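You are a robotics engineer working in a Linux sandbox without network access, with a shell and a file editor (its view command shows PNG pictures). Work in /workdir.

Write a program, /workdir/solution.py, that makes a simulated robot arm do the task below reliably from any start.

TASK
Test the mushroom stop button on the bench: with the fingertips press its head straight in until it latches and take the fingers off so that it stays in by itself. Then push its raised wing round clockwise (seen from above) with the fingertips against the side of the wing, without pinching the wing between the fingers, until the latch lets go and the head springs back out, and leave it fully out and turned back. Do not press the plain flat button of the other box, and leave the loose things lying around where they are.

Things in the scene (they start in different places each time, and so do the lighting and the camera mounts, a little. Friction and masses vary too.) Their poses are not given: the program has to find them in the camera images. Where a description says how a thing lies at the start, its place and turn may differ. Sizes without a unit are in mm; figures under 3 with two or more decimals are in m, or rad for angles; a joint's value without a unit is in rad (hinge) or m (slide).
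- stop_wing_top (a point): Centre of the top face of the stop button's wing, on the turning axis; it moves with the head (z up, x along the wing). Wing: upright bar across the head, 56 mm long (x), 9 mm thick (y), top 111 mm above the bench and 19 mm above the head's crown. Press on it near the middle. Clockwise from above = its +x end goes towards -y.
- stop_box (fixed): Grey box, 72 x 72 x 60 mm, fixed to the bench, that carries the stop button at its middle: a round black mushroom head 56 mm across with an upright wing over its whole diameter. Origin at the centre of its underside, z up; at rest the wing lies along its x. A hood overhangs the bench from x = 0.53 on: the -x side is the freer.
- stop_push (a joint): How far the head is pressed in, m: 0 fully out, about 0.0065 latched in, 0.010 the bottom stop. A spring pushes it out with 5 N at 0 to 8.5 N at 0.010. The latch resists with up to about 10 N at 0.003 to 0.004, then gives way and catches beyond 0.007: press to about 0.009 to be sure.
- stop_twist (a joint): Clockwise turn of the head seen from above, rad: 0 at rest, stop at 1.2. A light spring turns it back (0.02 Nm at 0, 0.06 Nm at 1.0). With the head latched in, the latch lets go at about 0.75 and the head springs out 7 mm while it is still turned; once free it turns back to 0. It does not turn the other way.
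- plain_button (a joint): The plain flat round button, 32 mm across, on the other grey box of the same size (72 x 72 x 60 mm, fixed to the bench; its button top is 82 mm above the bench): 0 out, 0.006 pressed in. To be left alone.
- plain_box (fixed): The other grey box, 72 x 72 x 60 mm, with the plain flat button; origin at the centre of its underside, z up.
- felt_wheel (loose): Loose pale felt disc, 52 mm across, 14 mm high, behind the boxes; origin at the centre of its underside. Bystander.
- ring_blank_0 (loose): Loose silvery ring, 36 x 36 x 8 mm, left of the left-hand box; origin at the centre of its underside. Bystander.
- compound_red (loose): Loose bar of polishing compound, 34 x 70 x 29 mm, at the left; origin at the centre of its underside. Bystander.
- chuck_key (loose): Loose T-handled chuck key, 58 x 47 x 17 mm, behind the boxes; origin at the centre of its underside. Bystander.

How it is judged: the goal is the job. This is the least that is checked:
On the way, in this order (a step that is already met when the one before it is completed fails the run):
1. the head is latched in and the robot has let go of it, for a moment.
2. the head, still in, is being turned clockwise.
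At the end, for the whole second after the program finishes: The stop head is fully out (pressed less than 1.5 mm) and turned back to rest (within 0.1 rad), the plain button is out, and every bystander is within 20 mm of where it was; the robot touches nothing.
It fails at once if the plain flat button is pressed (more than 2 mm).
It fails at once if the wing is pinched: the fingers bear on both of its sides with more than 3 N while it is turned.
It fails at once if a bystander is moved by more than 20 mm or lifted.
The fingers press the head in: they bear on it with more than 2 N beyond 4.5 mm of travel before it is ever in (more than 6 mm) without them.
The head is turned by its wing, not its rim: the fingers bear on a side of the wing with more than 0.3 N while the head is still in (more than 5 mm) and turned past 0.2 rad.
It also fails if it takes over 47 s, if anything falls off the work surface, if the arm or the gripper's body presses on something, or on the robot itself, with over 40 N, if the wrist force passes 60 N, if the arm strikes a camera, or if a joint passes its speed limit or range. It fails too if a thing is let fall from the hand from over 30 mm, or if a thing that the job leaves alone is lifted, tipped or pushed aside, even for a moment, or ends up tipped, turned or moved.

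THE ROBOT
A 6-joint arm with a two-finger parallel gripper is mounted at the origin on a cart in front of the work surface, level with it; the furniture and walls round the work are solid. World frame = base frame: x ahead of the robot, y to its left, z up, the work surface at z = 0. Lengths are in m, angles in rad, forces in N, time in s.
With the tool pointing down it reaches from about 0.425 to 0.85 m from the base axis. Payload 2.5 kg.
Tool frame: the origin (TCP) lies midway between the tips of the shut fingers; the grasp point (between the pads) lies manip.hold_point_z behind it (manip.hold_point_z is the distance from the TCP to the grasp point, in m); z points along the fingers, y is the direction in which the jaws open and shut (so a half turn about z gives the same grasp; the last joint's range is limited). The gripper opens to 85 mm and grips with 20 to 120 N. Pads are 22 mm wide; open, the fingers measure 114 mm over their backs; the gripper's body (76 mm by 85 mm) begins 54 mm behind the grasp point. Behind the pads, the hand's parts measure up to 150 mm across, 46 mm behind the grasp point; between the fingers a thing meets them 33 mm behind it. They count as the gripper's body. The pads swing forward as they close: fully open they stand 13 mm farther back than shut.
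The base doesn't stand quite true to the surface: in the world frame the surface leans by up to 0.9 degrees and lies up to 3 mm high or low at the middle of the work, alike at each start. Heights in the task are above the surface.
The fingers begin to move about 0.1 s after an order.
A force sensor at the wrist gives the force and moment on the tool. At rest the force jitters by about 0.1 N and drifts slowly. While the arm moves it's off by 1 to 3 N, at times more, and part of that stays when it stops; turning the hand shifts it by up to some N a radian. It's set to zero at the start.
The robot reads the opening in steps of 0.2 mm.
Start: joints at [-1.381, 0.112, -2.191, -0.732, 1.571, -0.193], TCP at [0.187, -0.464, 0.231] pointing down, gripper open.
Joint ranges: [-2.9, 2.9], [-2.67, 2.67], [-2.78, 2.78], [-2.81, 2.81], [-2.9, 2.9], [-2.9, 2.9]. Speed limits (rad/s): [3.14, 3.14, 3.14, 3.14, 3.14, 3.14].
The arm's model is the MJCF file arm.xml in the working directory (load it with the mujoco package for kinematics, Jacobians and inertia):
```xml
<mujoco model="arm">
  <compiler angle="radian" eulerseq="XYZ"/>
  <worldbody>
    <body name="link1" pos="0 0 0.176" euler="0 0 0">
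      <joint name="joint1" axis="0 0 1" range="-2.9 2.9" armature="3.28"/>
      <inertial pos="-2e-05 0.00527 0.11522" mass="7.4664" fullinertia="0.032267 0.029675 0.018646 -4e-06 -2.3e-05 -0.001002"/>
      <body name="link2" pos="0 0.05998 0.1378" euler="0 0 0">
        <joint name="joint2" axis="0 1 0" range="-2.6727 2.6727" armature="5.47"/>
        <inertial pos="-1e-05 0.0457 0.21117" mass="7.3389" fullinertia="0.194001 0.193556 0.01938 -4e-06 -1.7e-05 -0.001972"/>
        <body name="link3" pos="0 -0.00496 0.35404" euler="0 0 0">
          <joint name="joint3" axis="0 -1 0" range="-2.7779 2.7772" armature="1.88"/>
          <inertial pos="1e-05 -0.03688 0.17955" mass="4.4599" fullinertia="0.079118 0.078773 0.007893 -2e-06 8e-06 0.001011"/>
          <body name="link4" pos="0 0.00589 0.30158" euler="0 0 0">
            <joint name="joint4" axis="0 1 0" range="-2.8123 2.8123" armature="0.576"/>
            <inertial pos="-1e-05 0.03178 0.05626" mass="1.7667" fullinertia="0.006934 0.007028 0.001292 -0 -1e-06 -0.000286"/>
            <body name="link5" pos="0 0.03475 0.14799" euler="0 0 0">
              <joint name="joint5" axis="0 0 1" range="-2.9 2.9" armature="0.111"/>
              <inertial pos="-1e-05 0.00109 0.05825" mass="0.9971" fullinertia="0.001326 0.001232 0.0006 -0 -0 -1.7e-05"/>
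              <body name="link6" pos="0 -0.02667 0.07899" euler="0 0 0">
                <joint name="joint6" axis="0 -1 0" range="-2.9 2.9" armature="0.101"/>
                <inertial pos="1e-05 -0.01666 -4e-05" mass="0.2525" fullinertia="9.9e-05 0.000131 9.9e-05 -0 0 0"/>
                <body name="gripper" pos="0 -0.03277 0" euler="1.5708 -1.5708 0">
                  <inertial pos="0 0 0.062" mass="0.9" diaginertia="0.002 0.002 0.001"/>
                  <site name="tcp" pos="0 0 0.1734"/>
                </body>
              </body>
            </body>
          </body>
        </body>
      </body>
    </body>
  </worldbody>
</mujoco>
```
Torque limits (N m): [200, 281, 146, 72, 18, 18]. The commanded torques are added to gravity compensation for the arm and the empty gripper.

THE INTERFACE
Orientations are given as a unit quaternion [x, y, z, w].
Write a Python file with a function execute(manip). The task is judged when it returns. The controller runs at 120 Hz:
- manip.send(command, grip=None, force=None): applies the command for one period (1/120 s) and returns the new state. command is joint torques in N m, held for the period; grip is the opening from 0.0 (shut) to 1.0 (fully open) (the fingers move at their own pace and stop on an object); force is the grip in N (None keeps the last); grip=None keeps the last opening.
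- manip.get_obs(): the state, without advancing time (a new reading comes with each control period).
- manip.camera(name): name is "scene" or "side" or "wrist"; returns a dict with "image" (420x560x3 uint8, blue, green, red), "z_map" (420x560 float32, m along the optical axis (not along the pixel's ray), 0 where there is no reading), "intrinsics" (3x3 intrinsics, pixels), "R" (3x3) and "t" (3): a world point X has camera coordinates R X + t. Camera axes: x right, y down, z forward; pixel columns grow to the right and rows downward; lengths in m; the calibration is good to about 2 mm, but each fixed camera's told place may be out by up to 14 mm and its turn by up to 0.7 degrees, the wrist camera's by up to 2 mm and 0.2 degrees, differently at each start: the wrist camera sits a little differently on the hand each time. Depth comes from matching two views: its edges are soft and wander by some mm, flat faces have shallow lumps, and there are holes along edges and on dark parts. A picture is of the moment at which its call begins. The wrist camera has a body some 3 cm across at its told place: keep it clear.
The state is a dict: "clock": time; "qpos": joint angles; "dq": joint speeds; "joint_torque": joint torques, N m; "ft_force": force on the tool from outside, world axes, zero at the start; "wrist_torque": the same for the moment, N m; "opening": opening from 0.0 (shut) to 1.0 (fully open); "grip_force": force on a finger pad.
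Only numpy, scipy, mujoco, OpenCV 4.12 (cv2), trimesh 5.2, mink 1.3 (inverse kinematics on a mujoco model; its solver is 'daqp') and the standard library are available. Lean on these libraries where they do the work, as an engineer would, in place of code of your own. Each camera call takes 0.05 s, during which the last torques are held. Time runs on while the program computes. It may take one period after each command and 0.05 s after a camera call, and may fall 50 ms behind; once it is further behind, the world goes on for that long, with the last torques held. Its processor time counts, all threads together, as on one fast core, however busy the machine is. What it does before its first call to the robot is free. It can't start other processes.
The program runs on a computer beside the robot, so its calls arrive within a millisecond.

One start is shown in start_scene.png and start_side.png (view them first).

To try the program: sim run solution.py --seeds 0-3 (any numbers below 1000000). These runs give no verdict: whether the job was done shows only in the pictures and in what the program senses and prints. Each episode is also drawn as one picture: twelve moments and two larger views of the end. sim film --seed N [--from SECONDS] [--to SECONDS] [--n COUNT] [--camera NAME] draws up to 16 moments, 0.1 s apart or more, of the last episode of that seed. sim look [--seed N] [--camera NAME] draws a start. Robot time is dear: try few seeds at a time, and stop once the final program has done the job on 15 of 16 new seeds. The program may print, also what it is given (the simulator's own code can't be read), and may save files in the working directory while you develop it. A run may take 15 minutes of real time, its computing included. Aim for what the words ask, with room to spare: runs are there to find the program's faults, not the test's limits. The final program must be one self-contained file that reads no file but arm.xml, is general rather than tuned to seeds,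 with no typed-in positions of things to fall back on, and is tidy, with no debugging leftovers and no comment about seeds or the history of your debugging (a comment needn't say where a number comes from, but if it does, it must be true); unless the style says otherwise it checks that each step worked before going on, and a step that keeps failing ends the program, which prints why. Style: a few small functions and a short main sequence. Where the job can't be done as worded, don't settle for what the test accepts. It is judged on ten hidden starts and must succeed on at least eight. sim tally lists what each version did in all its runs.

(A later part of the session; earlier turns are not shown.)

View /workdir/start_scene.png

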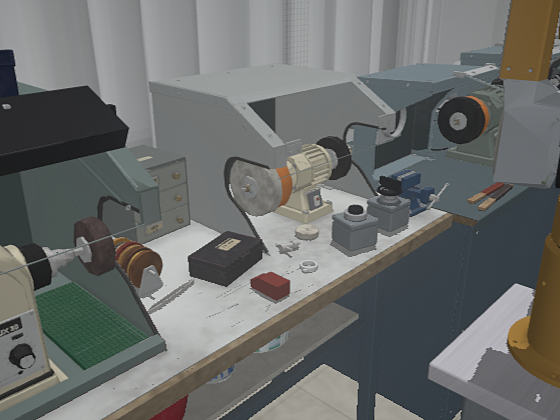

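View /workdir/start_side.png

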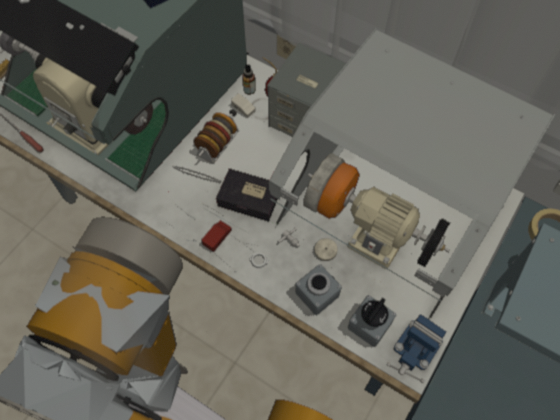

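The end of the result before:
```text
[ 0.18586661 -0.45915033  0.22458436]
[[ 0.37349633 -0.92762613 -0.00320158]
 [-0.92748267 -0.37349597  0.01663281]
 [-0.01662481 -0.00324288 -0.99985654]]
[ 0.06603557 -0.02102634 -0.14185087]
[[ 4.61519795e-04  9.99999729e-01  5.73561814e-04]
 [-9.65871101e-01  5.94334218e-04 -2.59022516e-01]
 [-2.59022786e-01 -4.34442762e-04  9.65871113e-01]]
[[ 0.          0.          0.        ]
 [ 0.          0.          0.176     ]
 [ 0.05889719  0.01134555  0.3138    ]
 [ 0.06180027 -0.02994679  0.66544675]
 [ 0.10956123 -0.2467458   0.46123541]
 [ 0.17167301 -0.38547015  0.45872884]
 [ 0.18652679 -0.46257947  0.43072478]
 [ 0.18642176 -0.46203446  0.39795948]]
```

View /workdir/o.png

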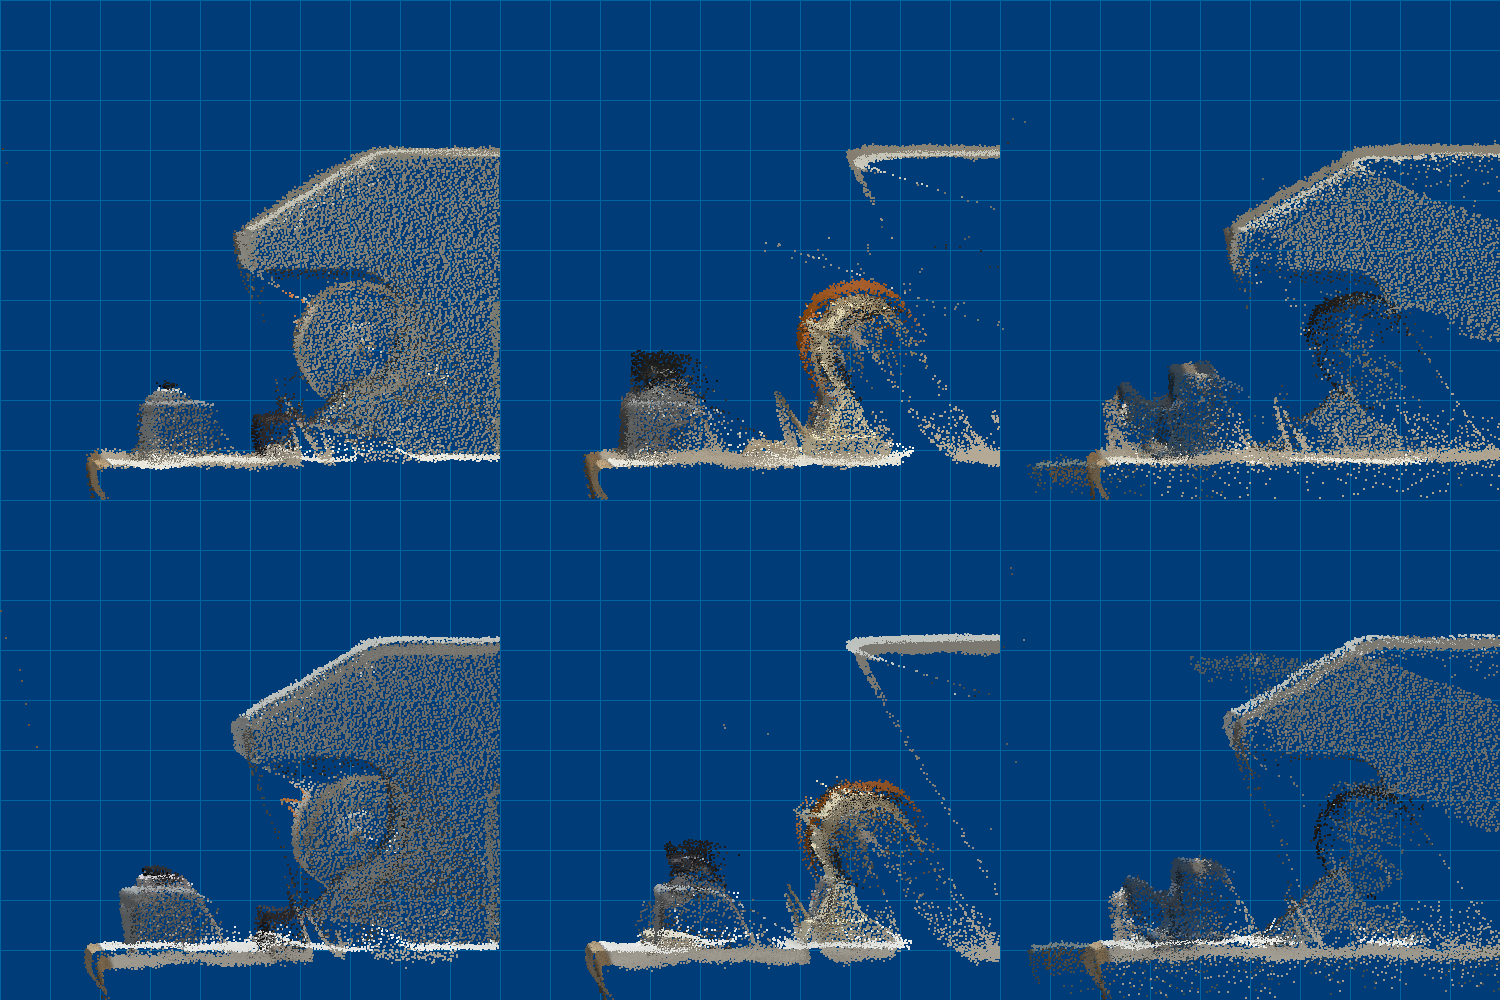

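```bash
cd /workdir; cat > motion.py <<'E'
import cv2
import mink
import mujoco
import numpy as np
from scipy.spatial.transform import Rotation, Slerp

DT = 1 / 120
UP = np.array([0.0, 0.0, 1.0])

def hand_rotation(yaw, lean=0.0):
    return Rotation.from_euler("xzy", [np.pi, yaw, -lean])

class Arm:
    def __init__(self, manip):
        self.manip = manip
        self.model = mujoco.MjModel.from_xml_path("arm.xml")
        self.model.opt.gravity[:] = 0
        self.data = mujoco.MjData(self.model)
        self.ik = mink.Configuration(self.model)
        self.task = mink.FrameTask("tcp", "site", 1.0, 0.3)
        self.limits = [mink.ConfigurationLimit(self.model)]
        self.obs = manip.get_obs()
        self.q = self.obs["qpos"].copy()
        self.dq = np.zeros(6)
        self.integral = np.zeros(6)
        self.log=[]

    def pose(self, q):
        self.data.qpos[:] = q
        mujoco.mj_kinematics(self.model, self.data)
        return self.data.site_xpos[0].copy(), Rotation.from_matrix(self.data.site_xmat[0].reshape(3, 3))

    def solve(self, pos, rot, q, steps=2):
        self.ik.update(q)
        self.task.set_target(mink.SE3(np.r_[rot.as_quat(scalar_first=True), pos]))
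        for _ in range(steps):
            self.ik.integrate_inplace(mink.solve_ik(self.ik, [self.task], 1.0, "daqp", 1e-6, limits=self.limits), 1.0)
        return self.ik.q

    def step(self, q):
        dq = (q - self.q) / DT
        ddq = np.clip((dq - self.dq) / DT, -10, 10)
        err = self.q - self.obs["qpos"]
        self.integral += err * DT
        w=np.array([22,22,25,30,35,35.])
        self.data.qpos[:], self.data.qvel[:] = self.obs["qpos"], self.obs["dq"]
        self.data.qacc[:] = ddq + w**2 * (err + 5*self.integral) + 1.6*w * (self.dq - self.obs["dq"])
        mujoco.mj_inverse(self.model, self.data)
        tau=self.data.qfrc_inverse.copy()
        self.obs = self.manip.send(tau, grip=0.0, force=40)
        self.q, self.dq = q, dq
        o=self.obs
        self.log.append(np.r_[o['clock'],q,o['qpos'],tau,self.pose(q)[0],self.pose(o['qpos'])[0],o['ft_force'],o['wrist_torque'],o['opening']])

    def hold(self,t):
        for _ in range(round(t/DT)): self.step(self.q)
    def ease(self,T):
        s=np.linspace(0,1,int(T/DT)+2)[1:]
        return s**3*(10-15*s+6*s*s)
    def swing(self,pos,yaw,T):
        b=np.arctan2(pos[1],pos[0])
        seed=self.q.copy(); seed[0]=b; seed[5]=np.clip(b-yaw,-2.8,2.8)
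        q1=self.solve(pos,hand_rotation(yaw),seed,20);q0=self.q
        for s in self.ease(T): self.step(q0+s*(q1-q0))
    def line(self,pos,T):
        p0,r=self.pose(self.q)
        for s in self.ease(T): self.step(self.solve(p0+s*(pos-p0),r,self.q))
E
cat motion.py > probe1.py; cat >> probe1.py <<'E'
import pickle,time
def execute(manip):
    a=Arm(manip);V=[]
    def snap():
        a.hold(.4);c=manip.camera('wrist');c['obs']=a.obs;V.append(c);a.obs=manip.get_obs()
    a.swing(np.array([.45,-.07,.30]),0,2.2);snap()
    a.swing(np.array([.45,-.07,.30]),-2.7,2.2);snap()
    a.line(np.array([.45,-.07,.17]),1.2);snap()
    pickle.dump((V,np.array(a.log)),open('d1_%d.pkl'%(time.time()*1000%1e8),'wb'))
E
sim run probe1.py --seeds 1-2
cat > v2.py <<'E'
import numpy as np,pickle,glob,cv2
def cloud(c):
    K=c['intrinsics'];z=c['z_map'];v,u=np.indices(z.shape)
    P=np.stack([(u-K[0,2])/K[0,0]*z,(v-K[1,2])/K[1,1]*z,z],-1)
    return (P-c['t'])@c['R']
def hm(c):
    h=cv2.applyColorMap(np.clip((cloud(c)[...,2]+.01)/.14*255,0,255).astype(np.uint8),cv2.COLORMAP_TURBO);h[c['z_map']==0]=0;return h
if __name__=='__main__':
  rows=[]
  for f in sorted(glob.glob('d1_*')):
    V,L=pickle.load(open(f,'rb'))
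    rows+=[np.hstack([c['image'] for c in V]),np.hstack([hm(c) for c in V])]
    np.set_printoptions(precision=2,suppress=True,linewidth=200)
    for l in L[::30]: print(round(l[0],2),(l[1:7]-l[7:13])*1e3,l[13:19],(l[19:22]-l[22:25])*1e3,l[25:28],l[-1])
  cv2.imwrite('o.png',np.vstack(rows))
E
python v2.py; python -c "import matplotlib"
```

View /workdir/o.png

```text
seed 1: ran (8.27 s)
  peaks (forces smoothed over 0.04 s; joint_speed as a share of its limit): {'wrist_N': 1.06, 'joint_speed': 0.73}
seed 2: ran (8.27 s)
  peaks (forces smoothed over 0.04 s; joint_speed as a share of its limit): {'wrist_N': 1.07, 'joint_speed': 0.73}
seed 1 drawn, picture: /workdir/pics/film_6_1.png
seed 2 drawn, picture: /workdir/pics/film_6_2.png
2 run
0.01 [ 0.03 -0.02  0.05 -0.04 -0.02  0.03] [ 0.13  0.24 -0.17 -0.   -0.01  0.01] [ 0.01 -0.03  0.04] [-0.04  0.09 -0.03] 0.9997189695550351
0.26 [ 0.94 -1.34  0.35  2.41  0.16 -2.19] [ 7.63 -8.74  0.8   1.95  0.12 -0.45] [0.41 0.48 0.27] [-0.42 -0.75 -0.04] 0.7633723653395784
0.51 [ 0.36 -0.12  0.62  0.78  0.17 -0.59] [ 8.92 -7.98  2.27  1.89  0.18 -0.39] [0.22 0.   0.16] [-0.21 -1.41 -0.36] 0.31512880562060885
0.76 [ 0.19 -0.01  0.17  0.15  0.09 -0.18] [ 8.25 -7.79  2.12  2.04  0.18 -0.4 ] [0.11 0.03 0.05] [ 0.19 -1.13 -0.53] 0.0
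1.01 [-0.01 -0.    0.07  0.05 -0.   -0.05] [ 6.05 -7.16  1.81  1.96  0.13 -0.39] [ 0.   -0.02  0.02] [0.19 0.12 1.04] 0.0
1.26 [-0.14  0.06  0.07 -0.02 -0.12  0.  ] [ 2.92 -5.18  1.93  1.77  0.08 -0.37] [-0.03 -0.1   0.01] [-0.4  -1.31 -0.65] 0.0
1.51 [-0.19  0.08  0.03 -0.04 -0.16  0.03] [ 0.28 -4.23  2.15  1.6   0.01 -0.36] [-0.03 -0.12 -0.01] [ 0.88  0.49 -1.04] 0.0
1.76 [-0.28 -0.03  0.   -0.12 -0.2   0.02] [-1.48 -3.66  2.2   1.5  -0.04 -0.35] [-0.02 -0.18  0.04] [ 0.82 -0.45 -0.2 ] 0.0
2.01 [-0.19 -0.06 -0.06 -0.07 -0.1   0.  ] [-0.65 -3.64  2.67  1.52 -0.06 -0.35] [-0.02 -0.1   0.01] [-0.69  0.84 -0.33] 0.0
2.26 [ 0.02 -0.04  0.02 -0.01  0.03  0.  ] [ 2.63 -4.67  2.61  1.56 -0.01 -0.36] [0.01 0.01 0.03] [-0.12 -0.13  0.01] 0.0
2.51 [ 0.01 -0.02  0.04 -0.03 -0.    0.01] [ 2.9  -5.75  2.51  1.54 -0.   -0.34] [ 0.02 -0.    0.04] [-0.08  0.04  0.02] 0.0
2.81 [ 0.02 -0.03 -0.04 -0.02 -0.02  4.82] [ 2.84 -6.35  2.69  1.41 -0.01  0.67] [-0.01  0.01  0.  ] [-0.24 -0.15 -0.1 ] 0.0
3.06 [ 0.01 -0.05 -0.04 -0.01 -0.01  1.89] [ 2.92 -5.71  2.47  1.54 -0.02  0.81] [-0.01  0.    0.01] [-0.4  -0.33  0.23] 0.0
3.31 [ 0.03 -0.04 -0.04 -0.03  0.01  0.86] [ 3.05 -6.81  2.06  1.55  0.01  0.93] [-0.    0.02  0.  ] [ 0.45 -0.98  0.27] 0.0
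3.56 [ 0.04  0.19 -0.04 -0.02 -0.01  0.43] [ 3.21 -4.94  1.92  1.61  0.    0.88] [-0.01  0.02 -0.1 ] [ 0.68  0.48 -0.18] 0.0
3.81 [ 0.02  0.19 -0.03 -0.02  0.03 -0.03] [ 3.19 -3.97  1.99  1.59  0.03  0.7 ] [-0.01  0.02 -0.1 ] [-0.46  0.9   0.62] 0.0
4.06 [-0.18  0.2  -0.06 -0.07 -0.02 -0.39] [ 2.45 -3.26  1.79  1.67  0.    0.49] [-0.02 -0.08 -0.1 ] [ 1.07 -0.24 -1.15] 0.0
4.31 [-0.18  0.22 -0.03 -0.03  0.01 -0.65] [ 2.02 -2.66  1.66  1.62 -0.    0.26] [-0.02 -0.08 -0.11] [ 0.1  -0.26  0.05] 0.0
4.56 [-0.14  0.21 -0.06  0.01  0.01 -0.69] [ 1.85 -0.93  1.3   1.79 -0.    0.15] [-0.03 -0.05 -0.13] [ 0.09 -0.05 -0.09] 0.0
4.81 [-0.14  0.21 -0.05 -0.02  0.01 -0.26] [ 0.81  0.12  1.44  1.69 -0.03  0.27] [-0.02 -0.06 -0.11] [ 0.01  0.01 -0.24] 0.0
5.06 [-0.18  0.2  -0.04 -0.02 -0.01 -0.18] [ 0.76  0.59  1.16  1.71 -0.03  0.33] [-0.03 -0.08 -0.1 ] [-0.05 -0.11 -0.  ] 0.0
5.36 [-0.19  0.28 -0.16 -0.2   0.03 -0.16] [ 0.04  3.77 -0.48  1.27 -0.02  0.29] [-0.02 -0.07 -0.16] [ 0.01 -0.25  0.  ] 0.0
5.61 [-0.21  0.75 -1.53 -3.54 -0.04 -0.15] [-0.31 13.11 -6.38 -2.87 -0.03  0.28] [ 0.2  -0.18 -0.28] [-0.46  0.27  1.02] 0.0
5.86 [-0.22  0.23 -0.17 -0.97  0.   -0.17] [-1.   13.23 -3.35 -2.96 -0.03  0.25] [ 0.11 -0.15  0.04] [-0.65 -1.53  0.33] 0.0
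6.11 [-0.16 -0.18  0.14  0.2   0.01 -0.15] [-1.19  2.87 -0.33 -1.75 -0.05  0.22] [ 0.03 -0.08  0.1 ] [-0.31 -0.19 -0.3 ] 0.0
6.36 [-0.1  -0.27  0.29  0.87  0.01 -0.19] [-1.29 -4.49 -0.29 -0.78 -0.04  0.2 ] [-0.03 -0.03  0.03] [-0.51  0.24 -0.66] 0.0
6.61 [-0.13  0.24  0.05  0.6   0.02 -0.13] [-2.    6.33 -2.47 -1.15 -0.02  0.18] [-0.15 -0.   -0.22] [-0.32 -0.31 -0.21] 0.0
6.86 [-0.17 -0.09  0.18  0.65 -0.02 -0.14] [-2.47  5.49 -1.9  -0.77 -0.06  0.16] [-0.06 -0.06 -0.04] [-0.21 -0.1   0.18] 0.0
0.01 [-0.    0.01  0.03 -0.03  0.02  0.03] [ 0.09 -0.18  0.23 -0.02 -0.02 -0.01] [ 0.01 -0.02  0.01] [ 0.06 -0.08 -0.22] 0.9997189695550351
0.26 [ 1.04 -1.31  0.3   2.41  0.14 -2.19] [ 7.83 -8.86  0.83  1.99  0.13 -0.45] [0.44 0.52 0.23] [-0.15 -0.14 -0.42] 0.7633723653395784
0.51 [ 0.33 -0.17  0.67  0.78  0.18 -0.54] [ 8.98 -8.72  2.42  1.87  0.21 -0.37] [ 0.22 -0.03  0.21] [-0.74  0.65  0.94] 0.31512880562060885
0.76 [ 0.16 -0.01  0.11  0.18  0.11 -0.16] [ 8.35 -8.45  2.34  1.89  0.19 -0.39] [0.09 0.05 0.02] [ 0.04  0.3  -1.71] 0.0
1.01 [ 0.06  0.05  0.07  0.05  0.02 -0.04] [ 6.14 -7.58  2.2   1.9   0.18 -0.37] [ 0.03  0.01 -0.  ] [-0.21 -0.78  0.77] 0.0
1.26 [-0.12  0.02  0.05  0.   -0.09 -0.01] [ 2.84 -6.19  2.33  1.75  0.09 -0.37] [-0.03 -0.08  0.01] [ 0.65  1.32 -0.27] 0.0
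1.51 [-0.25  0.09 -0.1  -0.04 -0.16  0.07] [ 0.02 -3.73  2.12  1.66  0.02 -0.34] [-0.09 -0.13 -0.08] [0.37 1.16 0.42] 0.0
1.76 [-0.3   0.   -0.08 -0.11 -0.2   0.04] [-1.53 -3.25  2.32  1.55 -0.02 -0.35] [-0.05 -0.18 -0.01] [-0.42  0.91  0.04] 0.0
2.01 [-0.17  0.02  0.01 -0.08 -0.12  0.04] [-0.35 -4.27  2.6   1.45 -0.03 -0.33] [-0.   -0.11  0.01] [ 0.35  0.83 -0.14] 0.0
2.26 [ 0.05 -0.06  0.01 -0.02  0.03  0.01] [ 2.62 -5.69  2.39  1.53  0.02 -0.35] [0.01 0.03 0.04] [ 0.13  0.48 -0.02] 0.0
2.51 [ 0.06 -0.08 -0.   -0.04  0.    0.06] [ 3.13 -6.57  2.48  1.56  0.03 -0.34] [0.01 0.02 0.04] [ 0.04  0.57 -0.13] 0.0
2.81 [-0.06 -0.1  -0.03 -0.03 -0.02  4.77] [ 2.38 -6.36  2.53  1.48  0.01  0.68] [-0.01 -0.03  0.04] [0.09 0.52 0.14] 0.0
3.06 [-0.14  0.17 -0.   -0.04 -0.01  1.79] [ 2.29 -4.87  2.22  1.54  0.01  0.79] [-0.   -0.07 -0.07] [ 0.08 -0.01 -0.37] 0.0
3.31 [-0.17  0.19  0.   -0.02  0.    0.84] [ 2.29 -4.73  2.16  1.52  0.03  0.92] [-0.01 -0.08 -0.08] [-0.06  0.91 -0.25] 0.0
3.56 [-0.14  0.22 -0.02  0.02 -0.    0.45] [ 1.23 -3.13  2.16  1.57 -0.01  0.9 ] [-0.02 -0.06 -0.11] [-0.47 -0.1  -0.6 ] 0.0
3.81 [-0.18  0.2  -0.02 -0.04 -0.01 -0.  ] [ 0.83 -2.71  2.28  1.54 -0.02  0.73] [-0.01 -0.08 -0.09] [ 0.21 -0.33  0.  ] 0.0
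4.06 [-0.17  0.2  -0.01  0.    0.02 -0.39] [ 1.05 -1.72  1.91  1.59  0.01  0.49] [-0.01 -0.07 -0.09] [0.31 0.5  0.14] 0.0
4.31 [-0.16  0.19 -0.   -0.03  0.01 -0.69] [ 0.32 -1.08  2.2   1.54 -0.02  0.27] [-0.01 -0.07 -0.08] [ 0.43 -0.19 -0.25] 0.0
4.56 [-0.15  0.2   0.   -0.04  0.03 -0.68] [ 0.23 -0.1   1.93  1.53 -0.01  0.14] [-0.   -0.07 -0.08] [-0.2   0.11  0.38] 0.0
4.81 [-0.13  0.22  0.   -0.03 -0.01 -0.26] [-0.36  1.23  1.89  1.57 -0.01  0.27] [-0.   -0.06 -0.09] [-0.52  0.21  0.11] 0.0
5.06 [-0.12  0.23 -0.02 -0.    0.02 -0.16] [-0.88  2.29  1.85  1.61 -0.03  0.31] [-0.02 -0.05 -0.11] [-0.41  0.24  0.27] 0.0
5.36 [-0.16  0.28 -0.11 -0.23  0.01 -0.16] [-1.03  5.12  0.16  1.21 -0.03  0.29] [-0.   -0.08 -0.13] [-0.53  0.3   0.11] 0.0
5.61 [-0.2   0.6  -1.74 -3.52  0.01 -0.17] [-1.96 13.55 -6.06 -2.99 -0.04  0.27] [ 0.13 -0.14 -0.33] [-0.58  0.58  0.55] 0.0
5.86 [-0.19  0.23 -0.2  -0.97 -0.   -0.13] [-2.34 13.24 -3.41 -2.92 -0.03  0.25] [ 0.1  -0.13  0.02] [-0.33 -0.06  0.46] 0.0
6.11 [-0.1  -0.21  0.14  0.22  0.   -0.15] [-2.12  1.65 -0.41 -1.8  -0.03  0.22] [ 0.03 -0.06  0.1 ] [-0.64  1.05 -0.35] 0.0
6.36 [-0.06 -0.34  0.29  0.85  0.03 -0.13] [-2.47 -4.65 -0.44 -0.83 -0.06  0.2 ] [-0.01 -0.02  0.07] [-0.62  0.36 -0.71] 0.0
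6.61 [-0.13  0.21  0.13  0.58  0.01 -0.15] [-3.08  6.81 -2.47 -1.06 -0.05  0.18] [-0.1  -0.02 -0.18] [-0.47  0.23 -0.04] 0.0
6.86 [ 0.07 -0.05  0.22  0.61  0.01 -0.16] [-2.82  5.73 -1.8  -0.7  -0.05  0.15] [-0.02  0.04 -0.03] [-0.37  0.42  0.09] 0.0
Traceback (most recent call last):
  File "<string>", line 1, in <module>
    import matplotlib
ModuleNotFoundError: No module named 'matplotlib'
```

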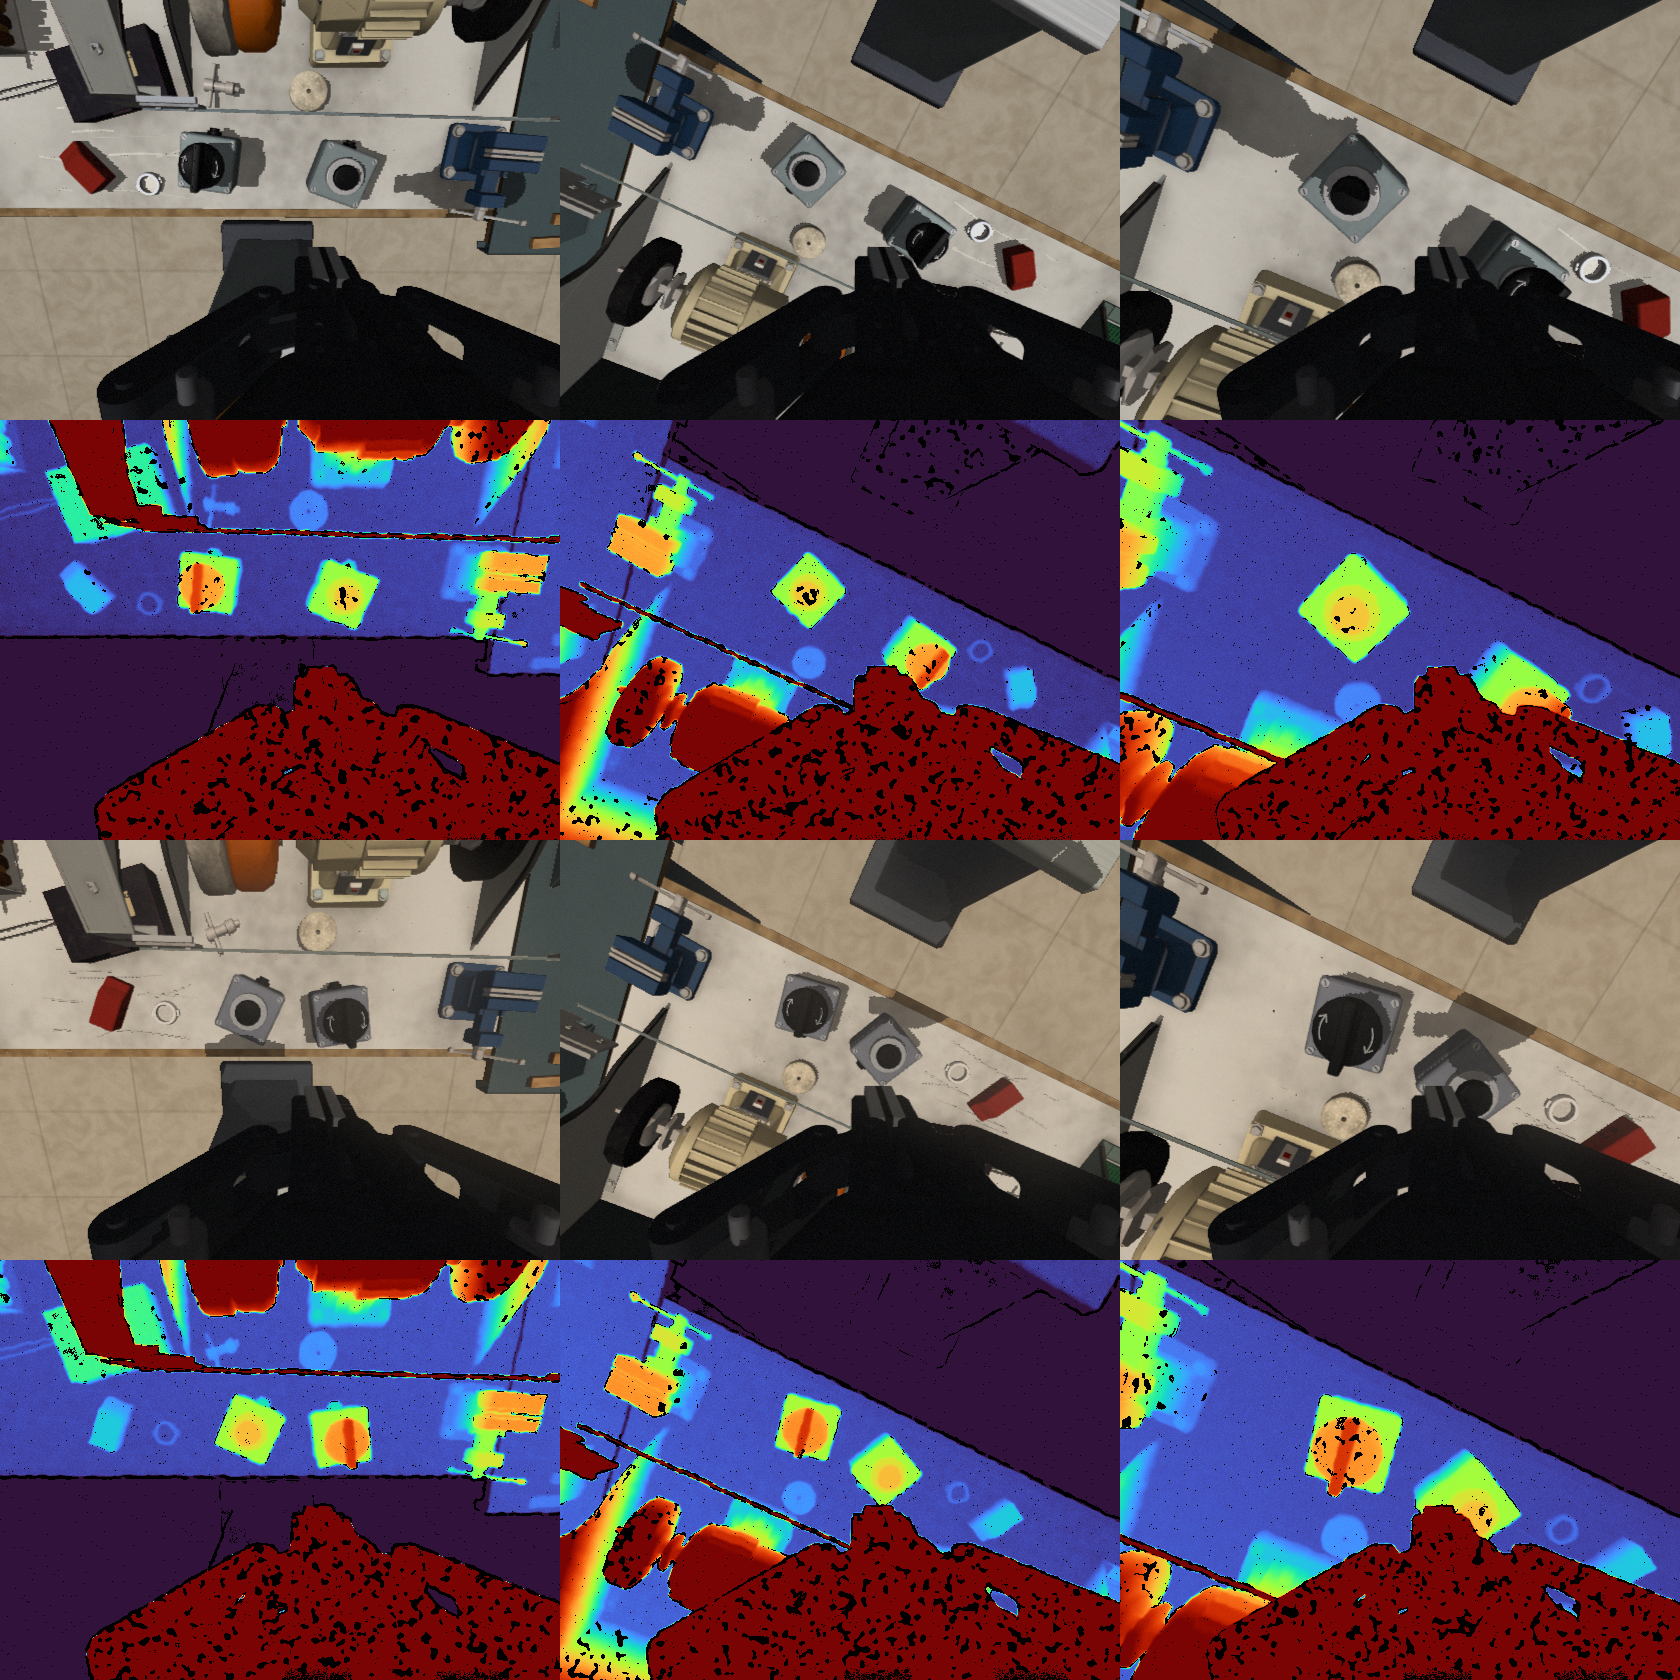

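```bash
cd /workdir; cat > v3.py <<'E'
from v2 import *
import time
from scipy import ndimage
np.set_printoptions(precision=4,suppress=True,linewidth=200)
ims=[]
for f in sorted(glob.glob('d1_*')):
    V,L=pickle.load(open(f,'rb'))
    P=cloud(V[0]);k=(P[...,2]>.14)&(P[...,2]<.28)&(P[...,0]<.58)&(P[...,0]>.5)&(V[0]['z_map']>.2)
    for y in(.06,.02,-.05,-.1,-.2):
        Q=P[k&(abs(P[...,1]-y)<.02)]
        if len(Q):print('rod',y,np.percentile(Q[:,0],[2,50,98]),np.percentile(Q[:,2],[2,50,98]))
    for c in V:
        P=cloud(c);ok=c['z_map']>0
        Q=P[ok&(abs(P[...,2])<.012)&(P[...,0]>.4)][::10]
        for tol in(.01,.004,.002):
            A=np.c_[Q[:,:2],np.ones(len(Q))];pl=np.linalg.lstsq(A,Q[:,2],rcond=None)[0];Q=Q[abs(A@pl-Q[:,2])<tol]
        H=P[...,2]-P[...,:2]@pl[:2]-pl[2]
        lab,n=ndimage.label(ok&(H>.05)&(H<.125))
        print('plane',pl,pl@[.47,-.07,1])
        for i in range(1,n+1):
            m=lab==i
            if m.sum()<500:continue
            top=m&(abs(H-.06)<.004)
            if top.sum()<100: continue
            r=cv2.minAreaRect((P[top][:,:2]*1000).astype(np.float32))
            if not(60<r[1][0]<85 and 60<r[1][1]<85):continue
            w=m&(H>.104)
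            print('  box',np.array([*r[0],*r[1],r[2]]),np.median(H[top]),w.sum())
            if w.sum()>20:
                W=P[w][:,:2];rr=cv2.minAreaRect((W*1000).astype(np.float32));u=np.linalg.svd(W-W.mean(0),full_matrices=False)[2][0]
                print('     wing',np.array([*rr[0],*rr[1],rr[2]]),W.mean(0),np.degrees(np.arctan(u[1]/u[0])),np.percentile(H[w],[50,80]),np.percentile(P[w][:,2],[50,80]))
                d=P[m][:,:2]-np.array(r[0])/1000;s=d@u;t=d@[-u[1],u[0]];h=H[m]
                I=np.zeros((800,500,3),np.uint8)
                for a,b,off in((s,h,0),(t,h,400)):
                    I[np.clip(((.125-b)*5000).astype(int)+off,0,799),np.clip((a*5000+250).astype(int),0,499)]=255
                ims.append(cv2.dilate(I,np.ones((2,2))))
cv2.imwrite('o.png',np.hstack(ims))
E
python v3.py
```

View /workdir/o.png

View /workdir/pics/film_6_2.png

```text
rod 0.06 [0.533  0.5402 0.5697] [0.1534 0.2023 0.2281]
rod 0.02 [0.5318 0.5331 0.5411] [0.1441 0.2217 0.2294]
rod -0.05 [0.5313 0.5328 0.5353] [0.1422 0.1574 0.1673]
rod -0.1 [0.5298 0.5313 0.5335] [0.1412 0.1569 0.1676]
rod -0.2 [0.5272 0.5288 0.5308] [0.1423 0.1587 0.1674]
plane [ 0.0062 -0.0055 -0.0049] -0.001591289933399645
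  box [475.1732  44.9238  72.1531  70.7473  81.5409] 0.060028574663418974 396
     wing [475.57    45.1611  11.7731  53.764   82.5672] [0.4757 0.0434] -8.68880081822305 [0.1105 0.1114] [0.1082 0.1092]
  box [ 460.5952 -132.2152   72.0326   71.0842   67.8316] 0.05995450878022412 0
plane [ 0.0071 -0.0034 -0.0052] -0.0015601992907444628
  box [ 462.3858 -130.6847   68.9975   70.4072   70.5851] 0.06008291156569206 0
  box [477.0923  48.139   77.2162  69.6041  82.8997] 0.06006390239262044 319
     wing [477.4837  46.804   12.7533  54.401   79.9294] [0.4757 0.045 ] -9.515009612275867 [0.1103 0.1112] [0.1083 0.1093]
plane [ 0.0071 -0.0032 -0.0051] -0.0015598907208432102
  box [ 462.0334 -131.3275   70.8603   71.7278   69.3649] 0.06011207985002684 0
rod 0.06 [0.5327 0.541  0.5648] [0.1543 0.2031 0.2287]
rod 0.02 [0.5322 0.5335 0.5416] [0.1456 0.2189 0.2298]
rod -0.05 [0.5324 0.5332 0.5347] [0.1423 0.1599 0.1689]
rod -0.1 [0.5311 0.5319 0.534 ] [0.1423 0.1621 0.1697]
rod -0.2 [0.5283 0.5288 0.5304] [0.1433 0.158  0.1696]
plane [ 0.0049 -0.0033 -0.0008] 0.0016829270191208276
  box [467.2543 -11.849   68.8171  69.3531  65.3098] 0.05970619402857061 0
  box [ 458.1579 -130.6857   70.3016   69.6587    8.6439] 0.0595944918400034 400
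     wing [ 457.6477 -130.0429   54.8101   11.4241    8.1386] [ 0.4591 -0.1293] 8.365809494053638 [0.1097 0.1106] [0.1115 0.1124]
plane [ 0.009  -0.0053 -0.0029] 0.0017239968588082682
  box [ 458.058  -133.7049   69.5913   69.0722    9.5002] 0.05971901905243531 333
     wing [ 456.9116 -133.5121   52.3954    9.6205    8.9142] [ 0.4552 -0.1336] 8.838645765188353 [0.1098 0.1108] [0.1118 0.1127]
  box [467.6014 -15.0843  70.3785  69.135   66.5529] 0.05972402762590202 0
plane [ 0.0092 -0.0047 -0.0037] 0.0009399478401503404
  box [ 461.6672 -133.1604   78.1049   69.6614    8.8768] 0.05968202740190559 871
     wing [ 457.9542 -133.8123   55.4792    9.3869    8.3424] [ 0.4559 -0.1335] 8.928774248702089 [0.1102 0.1109] [0.1113 0.112 ]
  box [466.4183 -14.1948  72.4069  68.2212  66.2076] 0.05967413921093103 20
```

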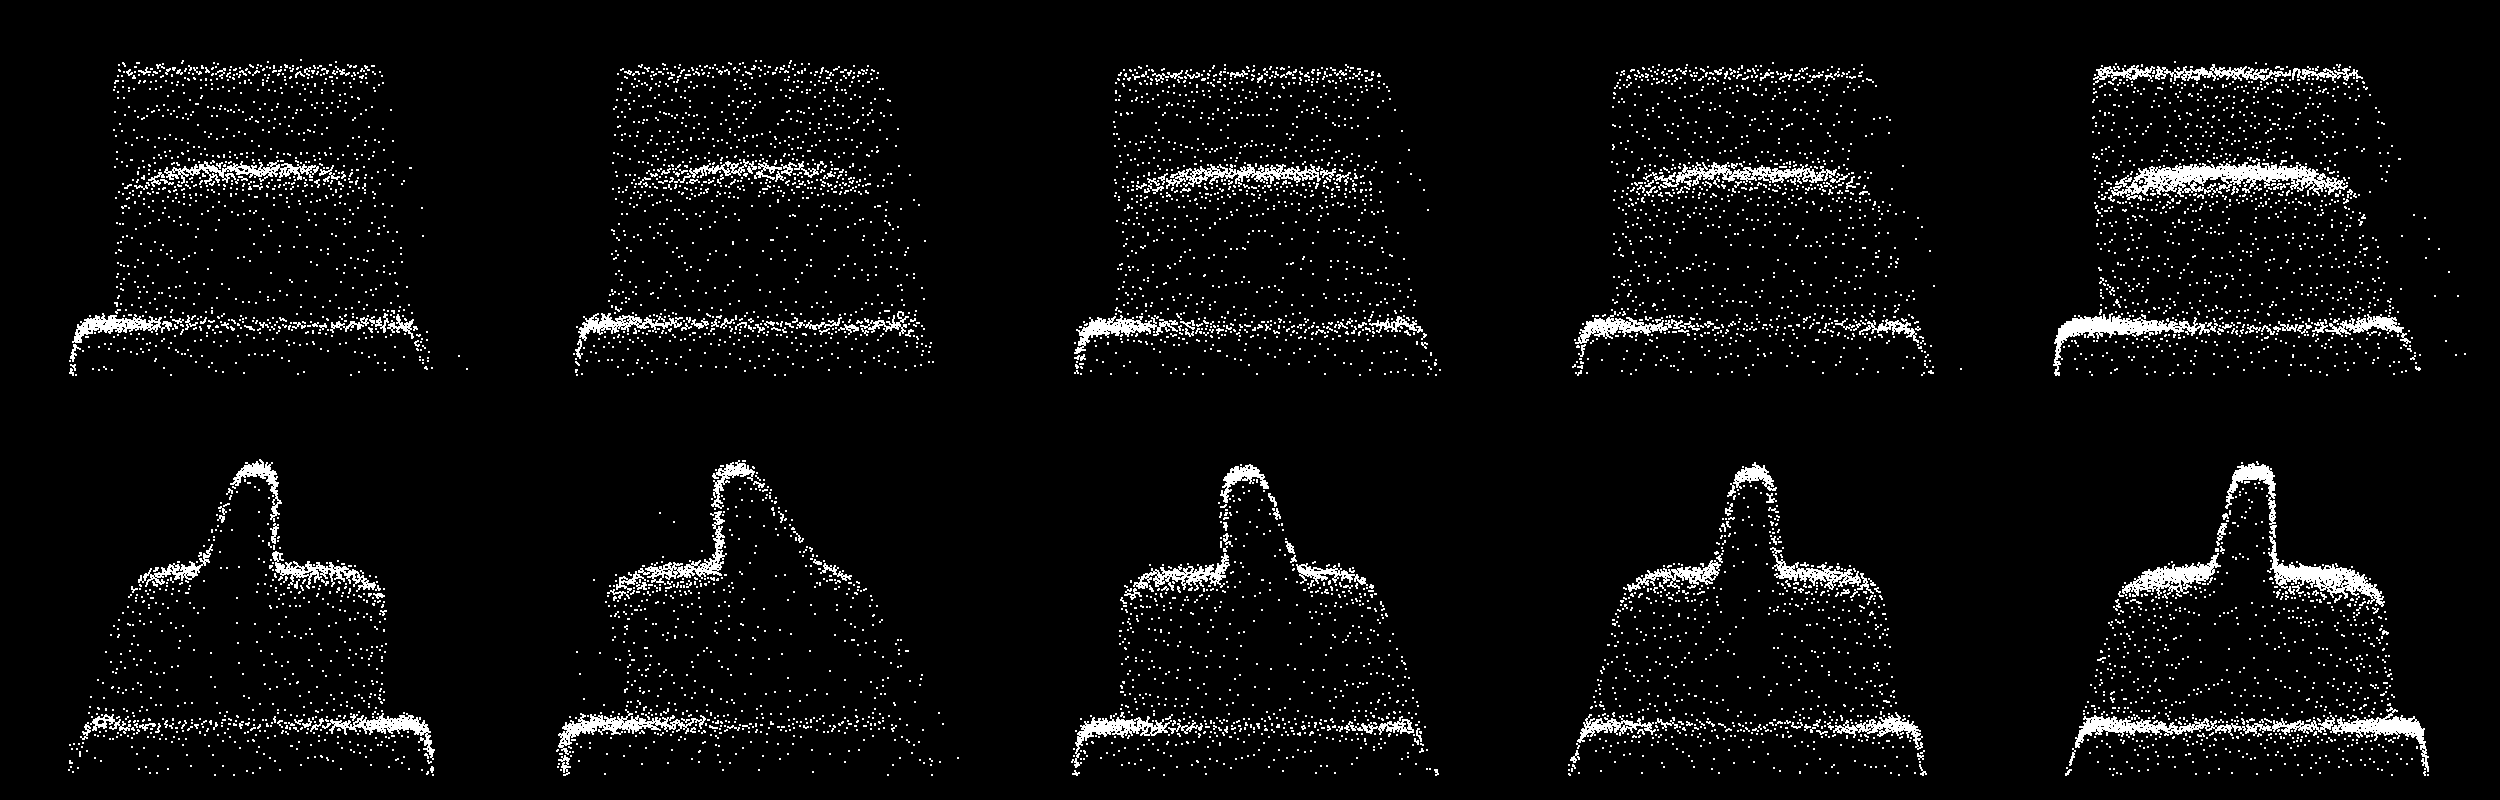

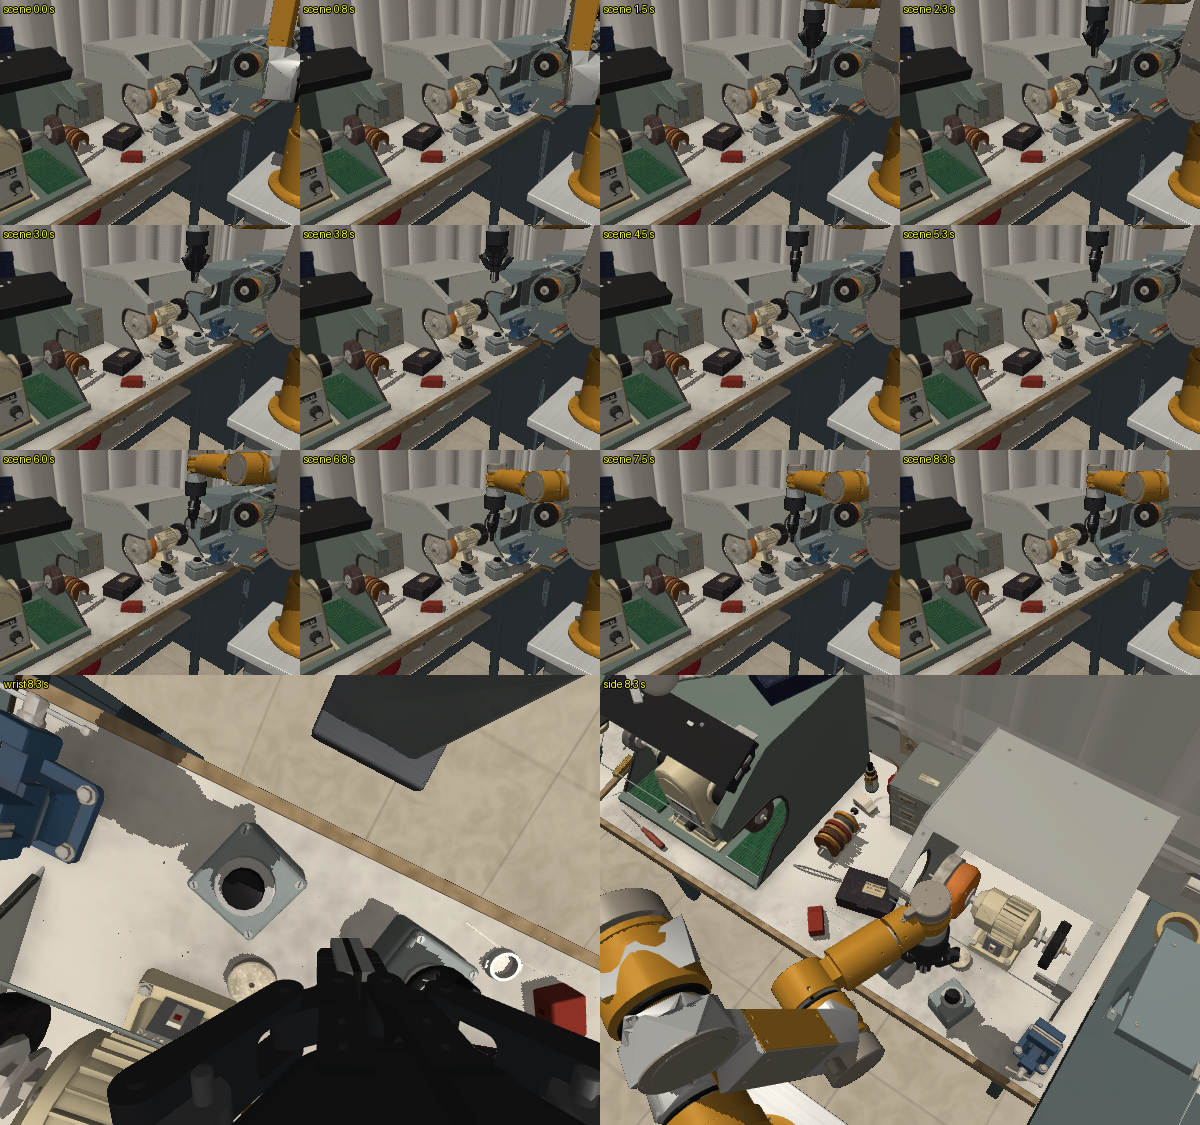

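```bash
cd /workdir; cat > v4.py <<'E'
from v2 import *
import mujoco
np.set_printoptions(precision=1,suppress=True)
m=mujoco.MjModel.from_xml_path('arm.xml');D=mujoco.MjData(m)
for f in sorted(glob.glob('d1_*')):
    V,L=pickle.load(open(f,'rb'));c=V[0]
    D.qpos[:]=c['obs']['qpos'];mujoco.mj_forward(m,D);R=D.site_xmat[0].reshape(3,3);p=D.site_xpos[0]
    T=((cloud(c)-p)@R)[c['z_map']>0]*1e3
    for z in(0,-4,-8,-14,-20,-30,-40,-55,-65,-75):
        k=(abs(T[:,2]-z)<2)&(abs(T[:,0])<45)&(abs(T[:,1])<90)&(T[:,0]>5)
        if k.sum():print(z,k.sum(),np.percentile(T[k,0],[50,98]),np.percentile(T[k,1],[1,99]))
E
python v4.py
```

```text
0 5 [7.3 8.7] [-4.8  7.4]
-4 26 [9.2 9.9] [-6.2 11.1]
-8 108 [ 9.9 10.5] [-11.   12.4]
-14 179 [ 9.5 10.8] [-12.2  13. ]
-20 206 [ 9.9 10.8] [-12.6  11.6]
-30 177 [10.  10.7] [-12.5  11.8]
-40 220 [10.2 12.2] [-22.1  30.9]
-55 1189 [10.9 11.9] [-38.   37.7]
-65 1567 [11.2 16.4] [-46.8  46.6]
-75 2535 [11.3 16.8] [-52.9  51.7]
0 6 [8.  9.2] [-7.4  7.1]
-4 17 [ 9.8 10.8] [-7.8  7.1]
-8 74 [11.  11.9] [-11.5   9.1]
-14 167 [10.9 11.8] [-13.3  11.3]
-20 208 [10.8 11.5] [-14.   10.9]
-30 193 [10.9 11.8] [-14.4  11.4]
-40 205 [10.3 12.7] [-33.6  36.8]
-55 1279 [12.1 13.3] [-37.6  35.9]
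-65 1348 [12.1 17.3] [-45.9  46.1]
-75 2942 [12.3 17.9] [-53.3  49.9]
```

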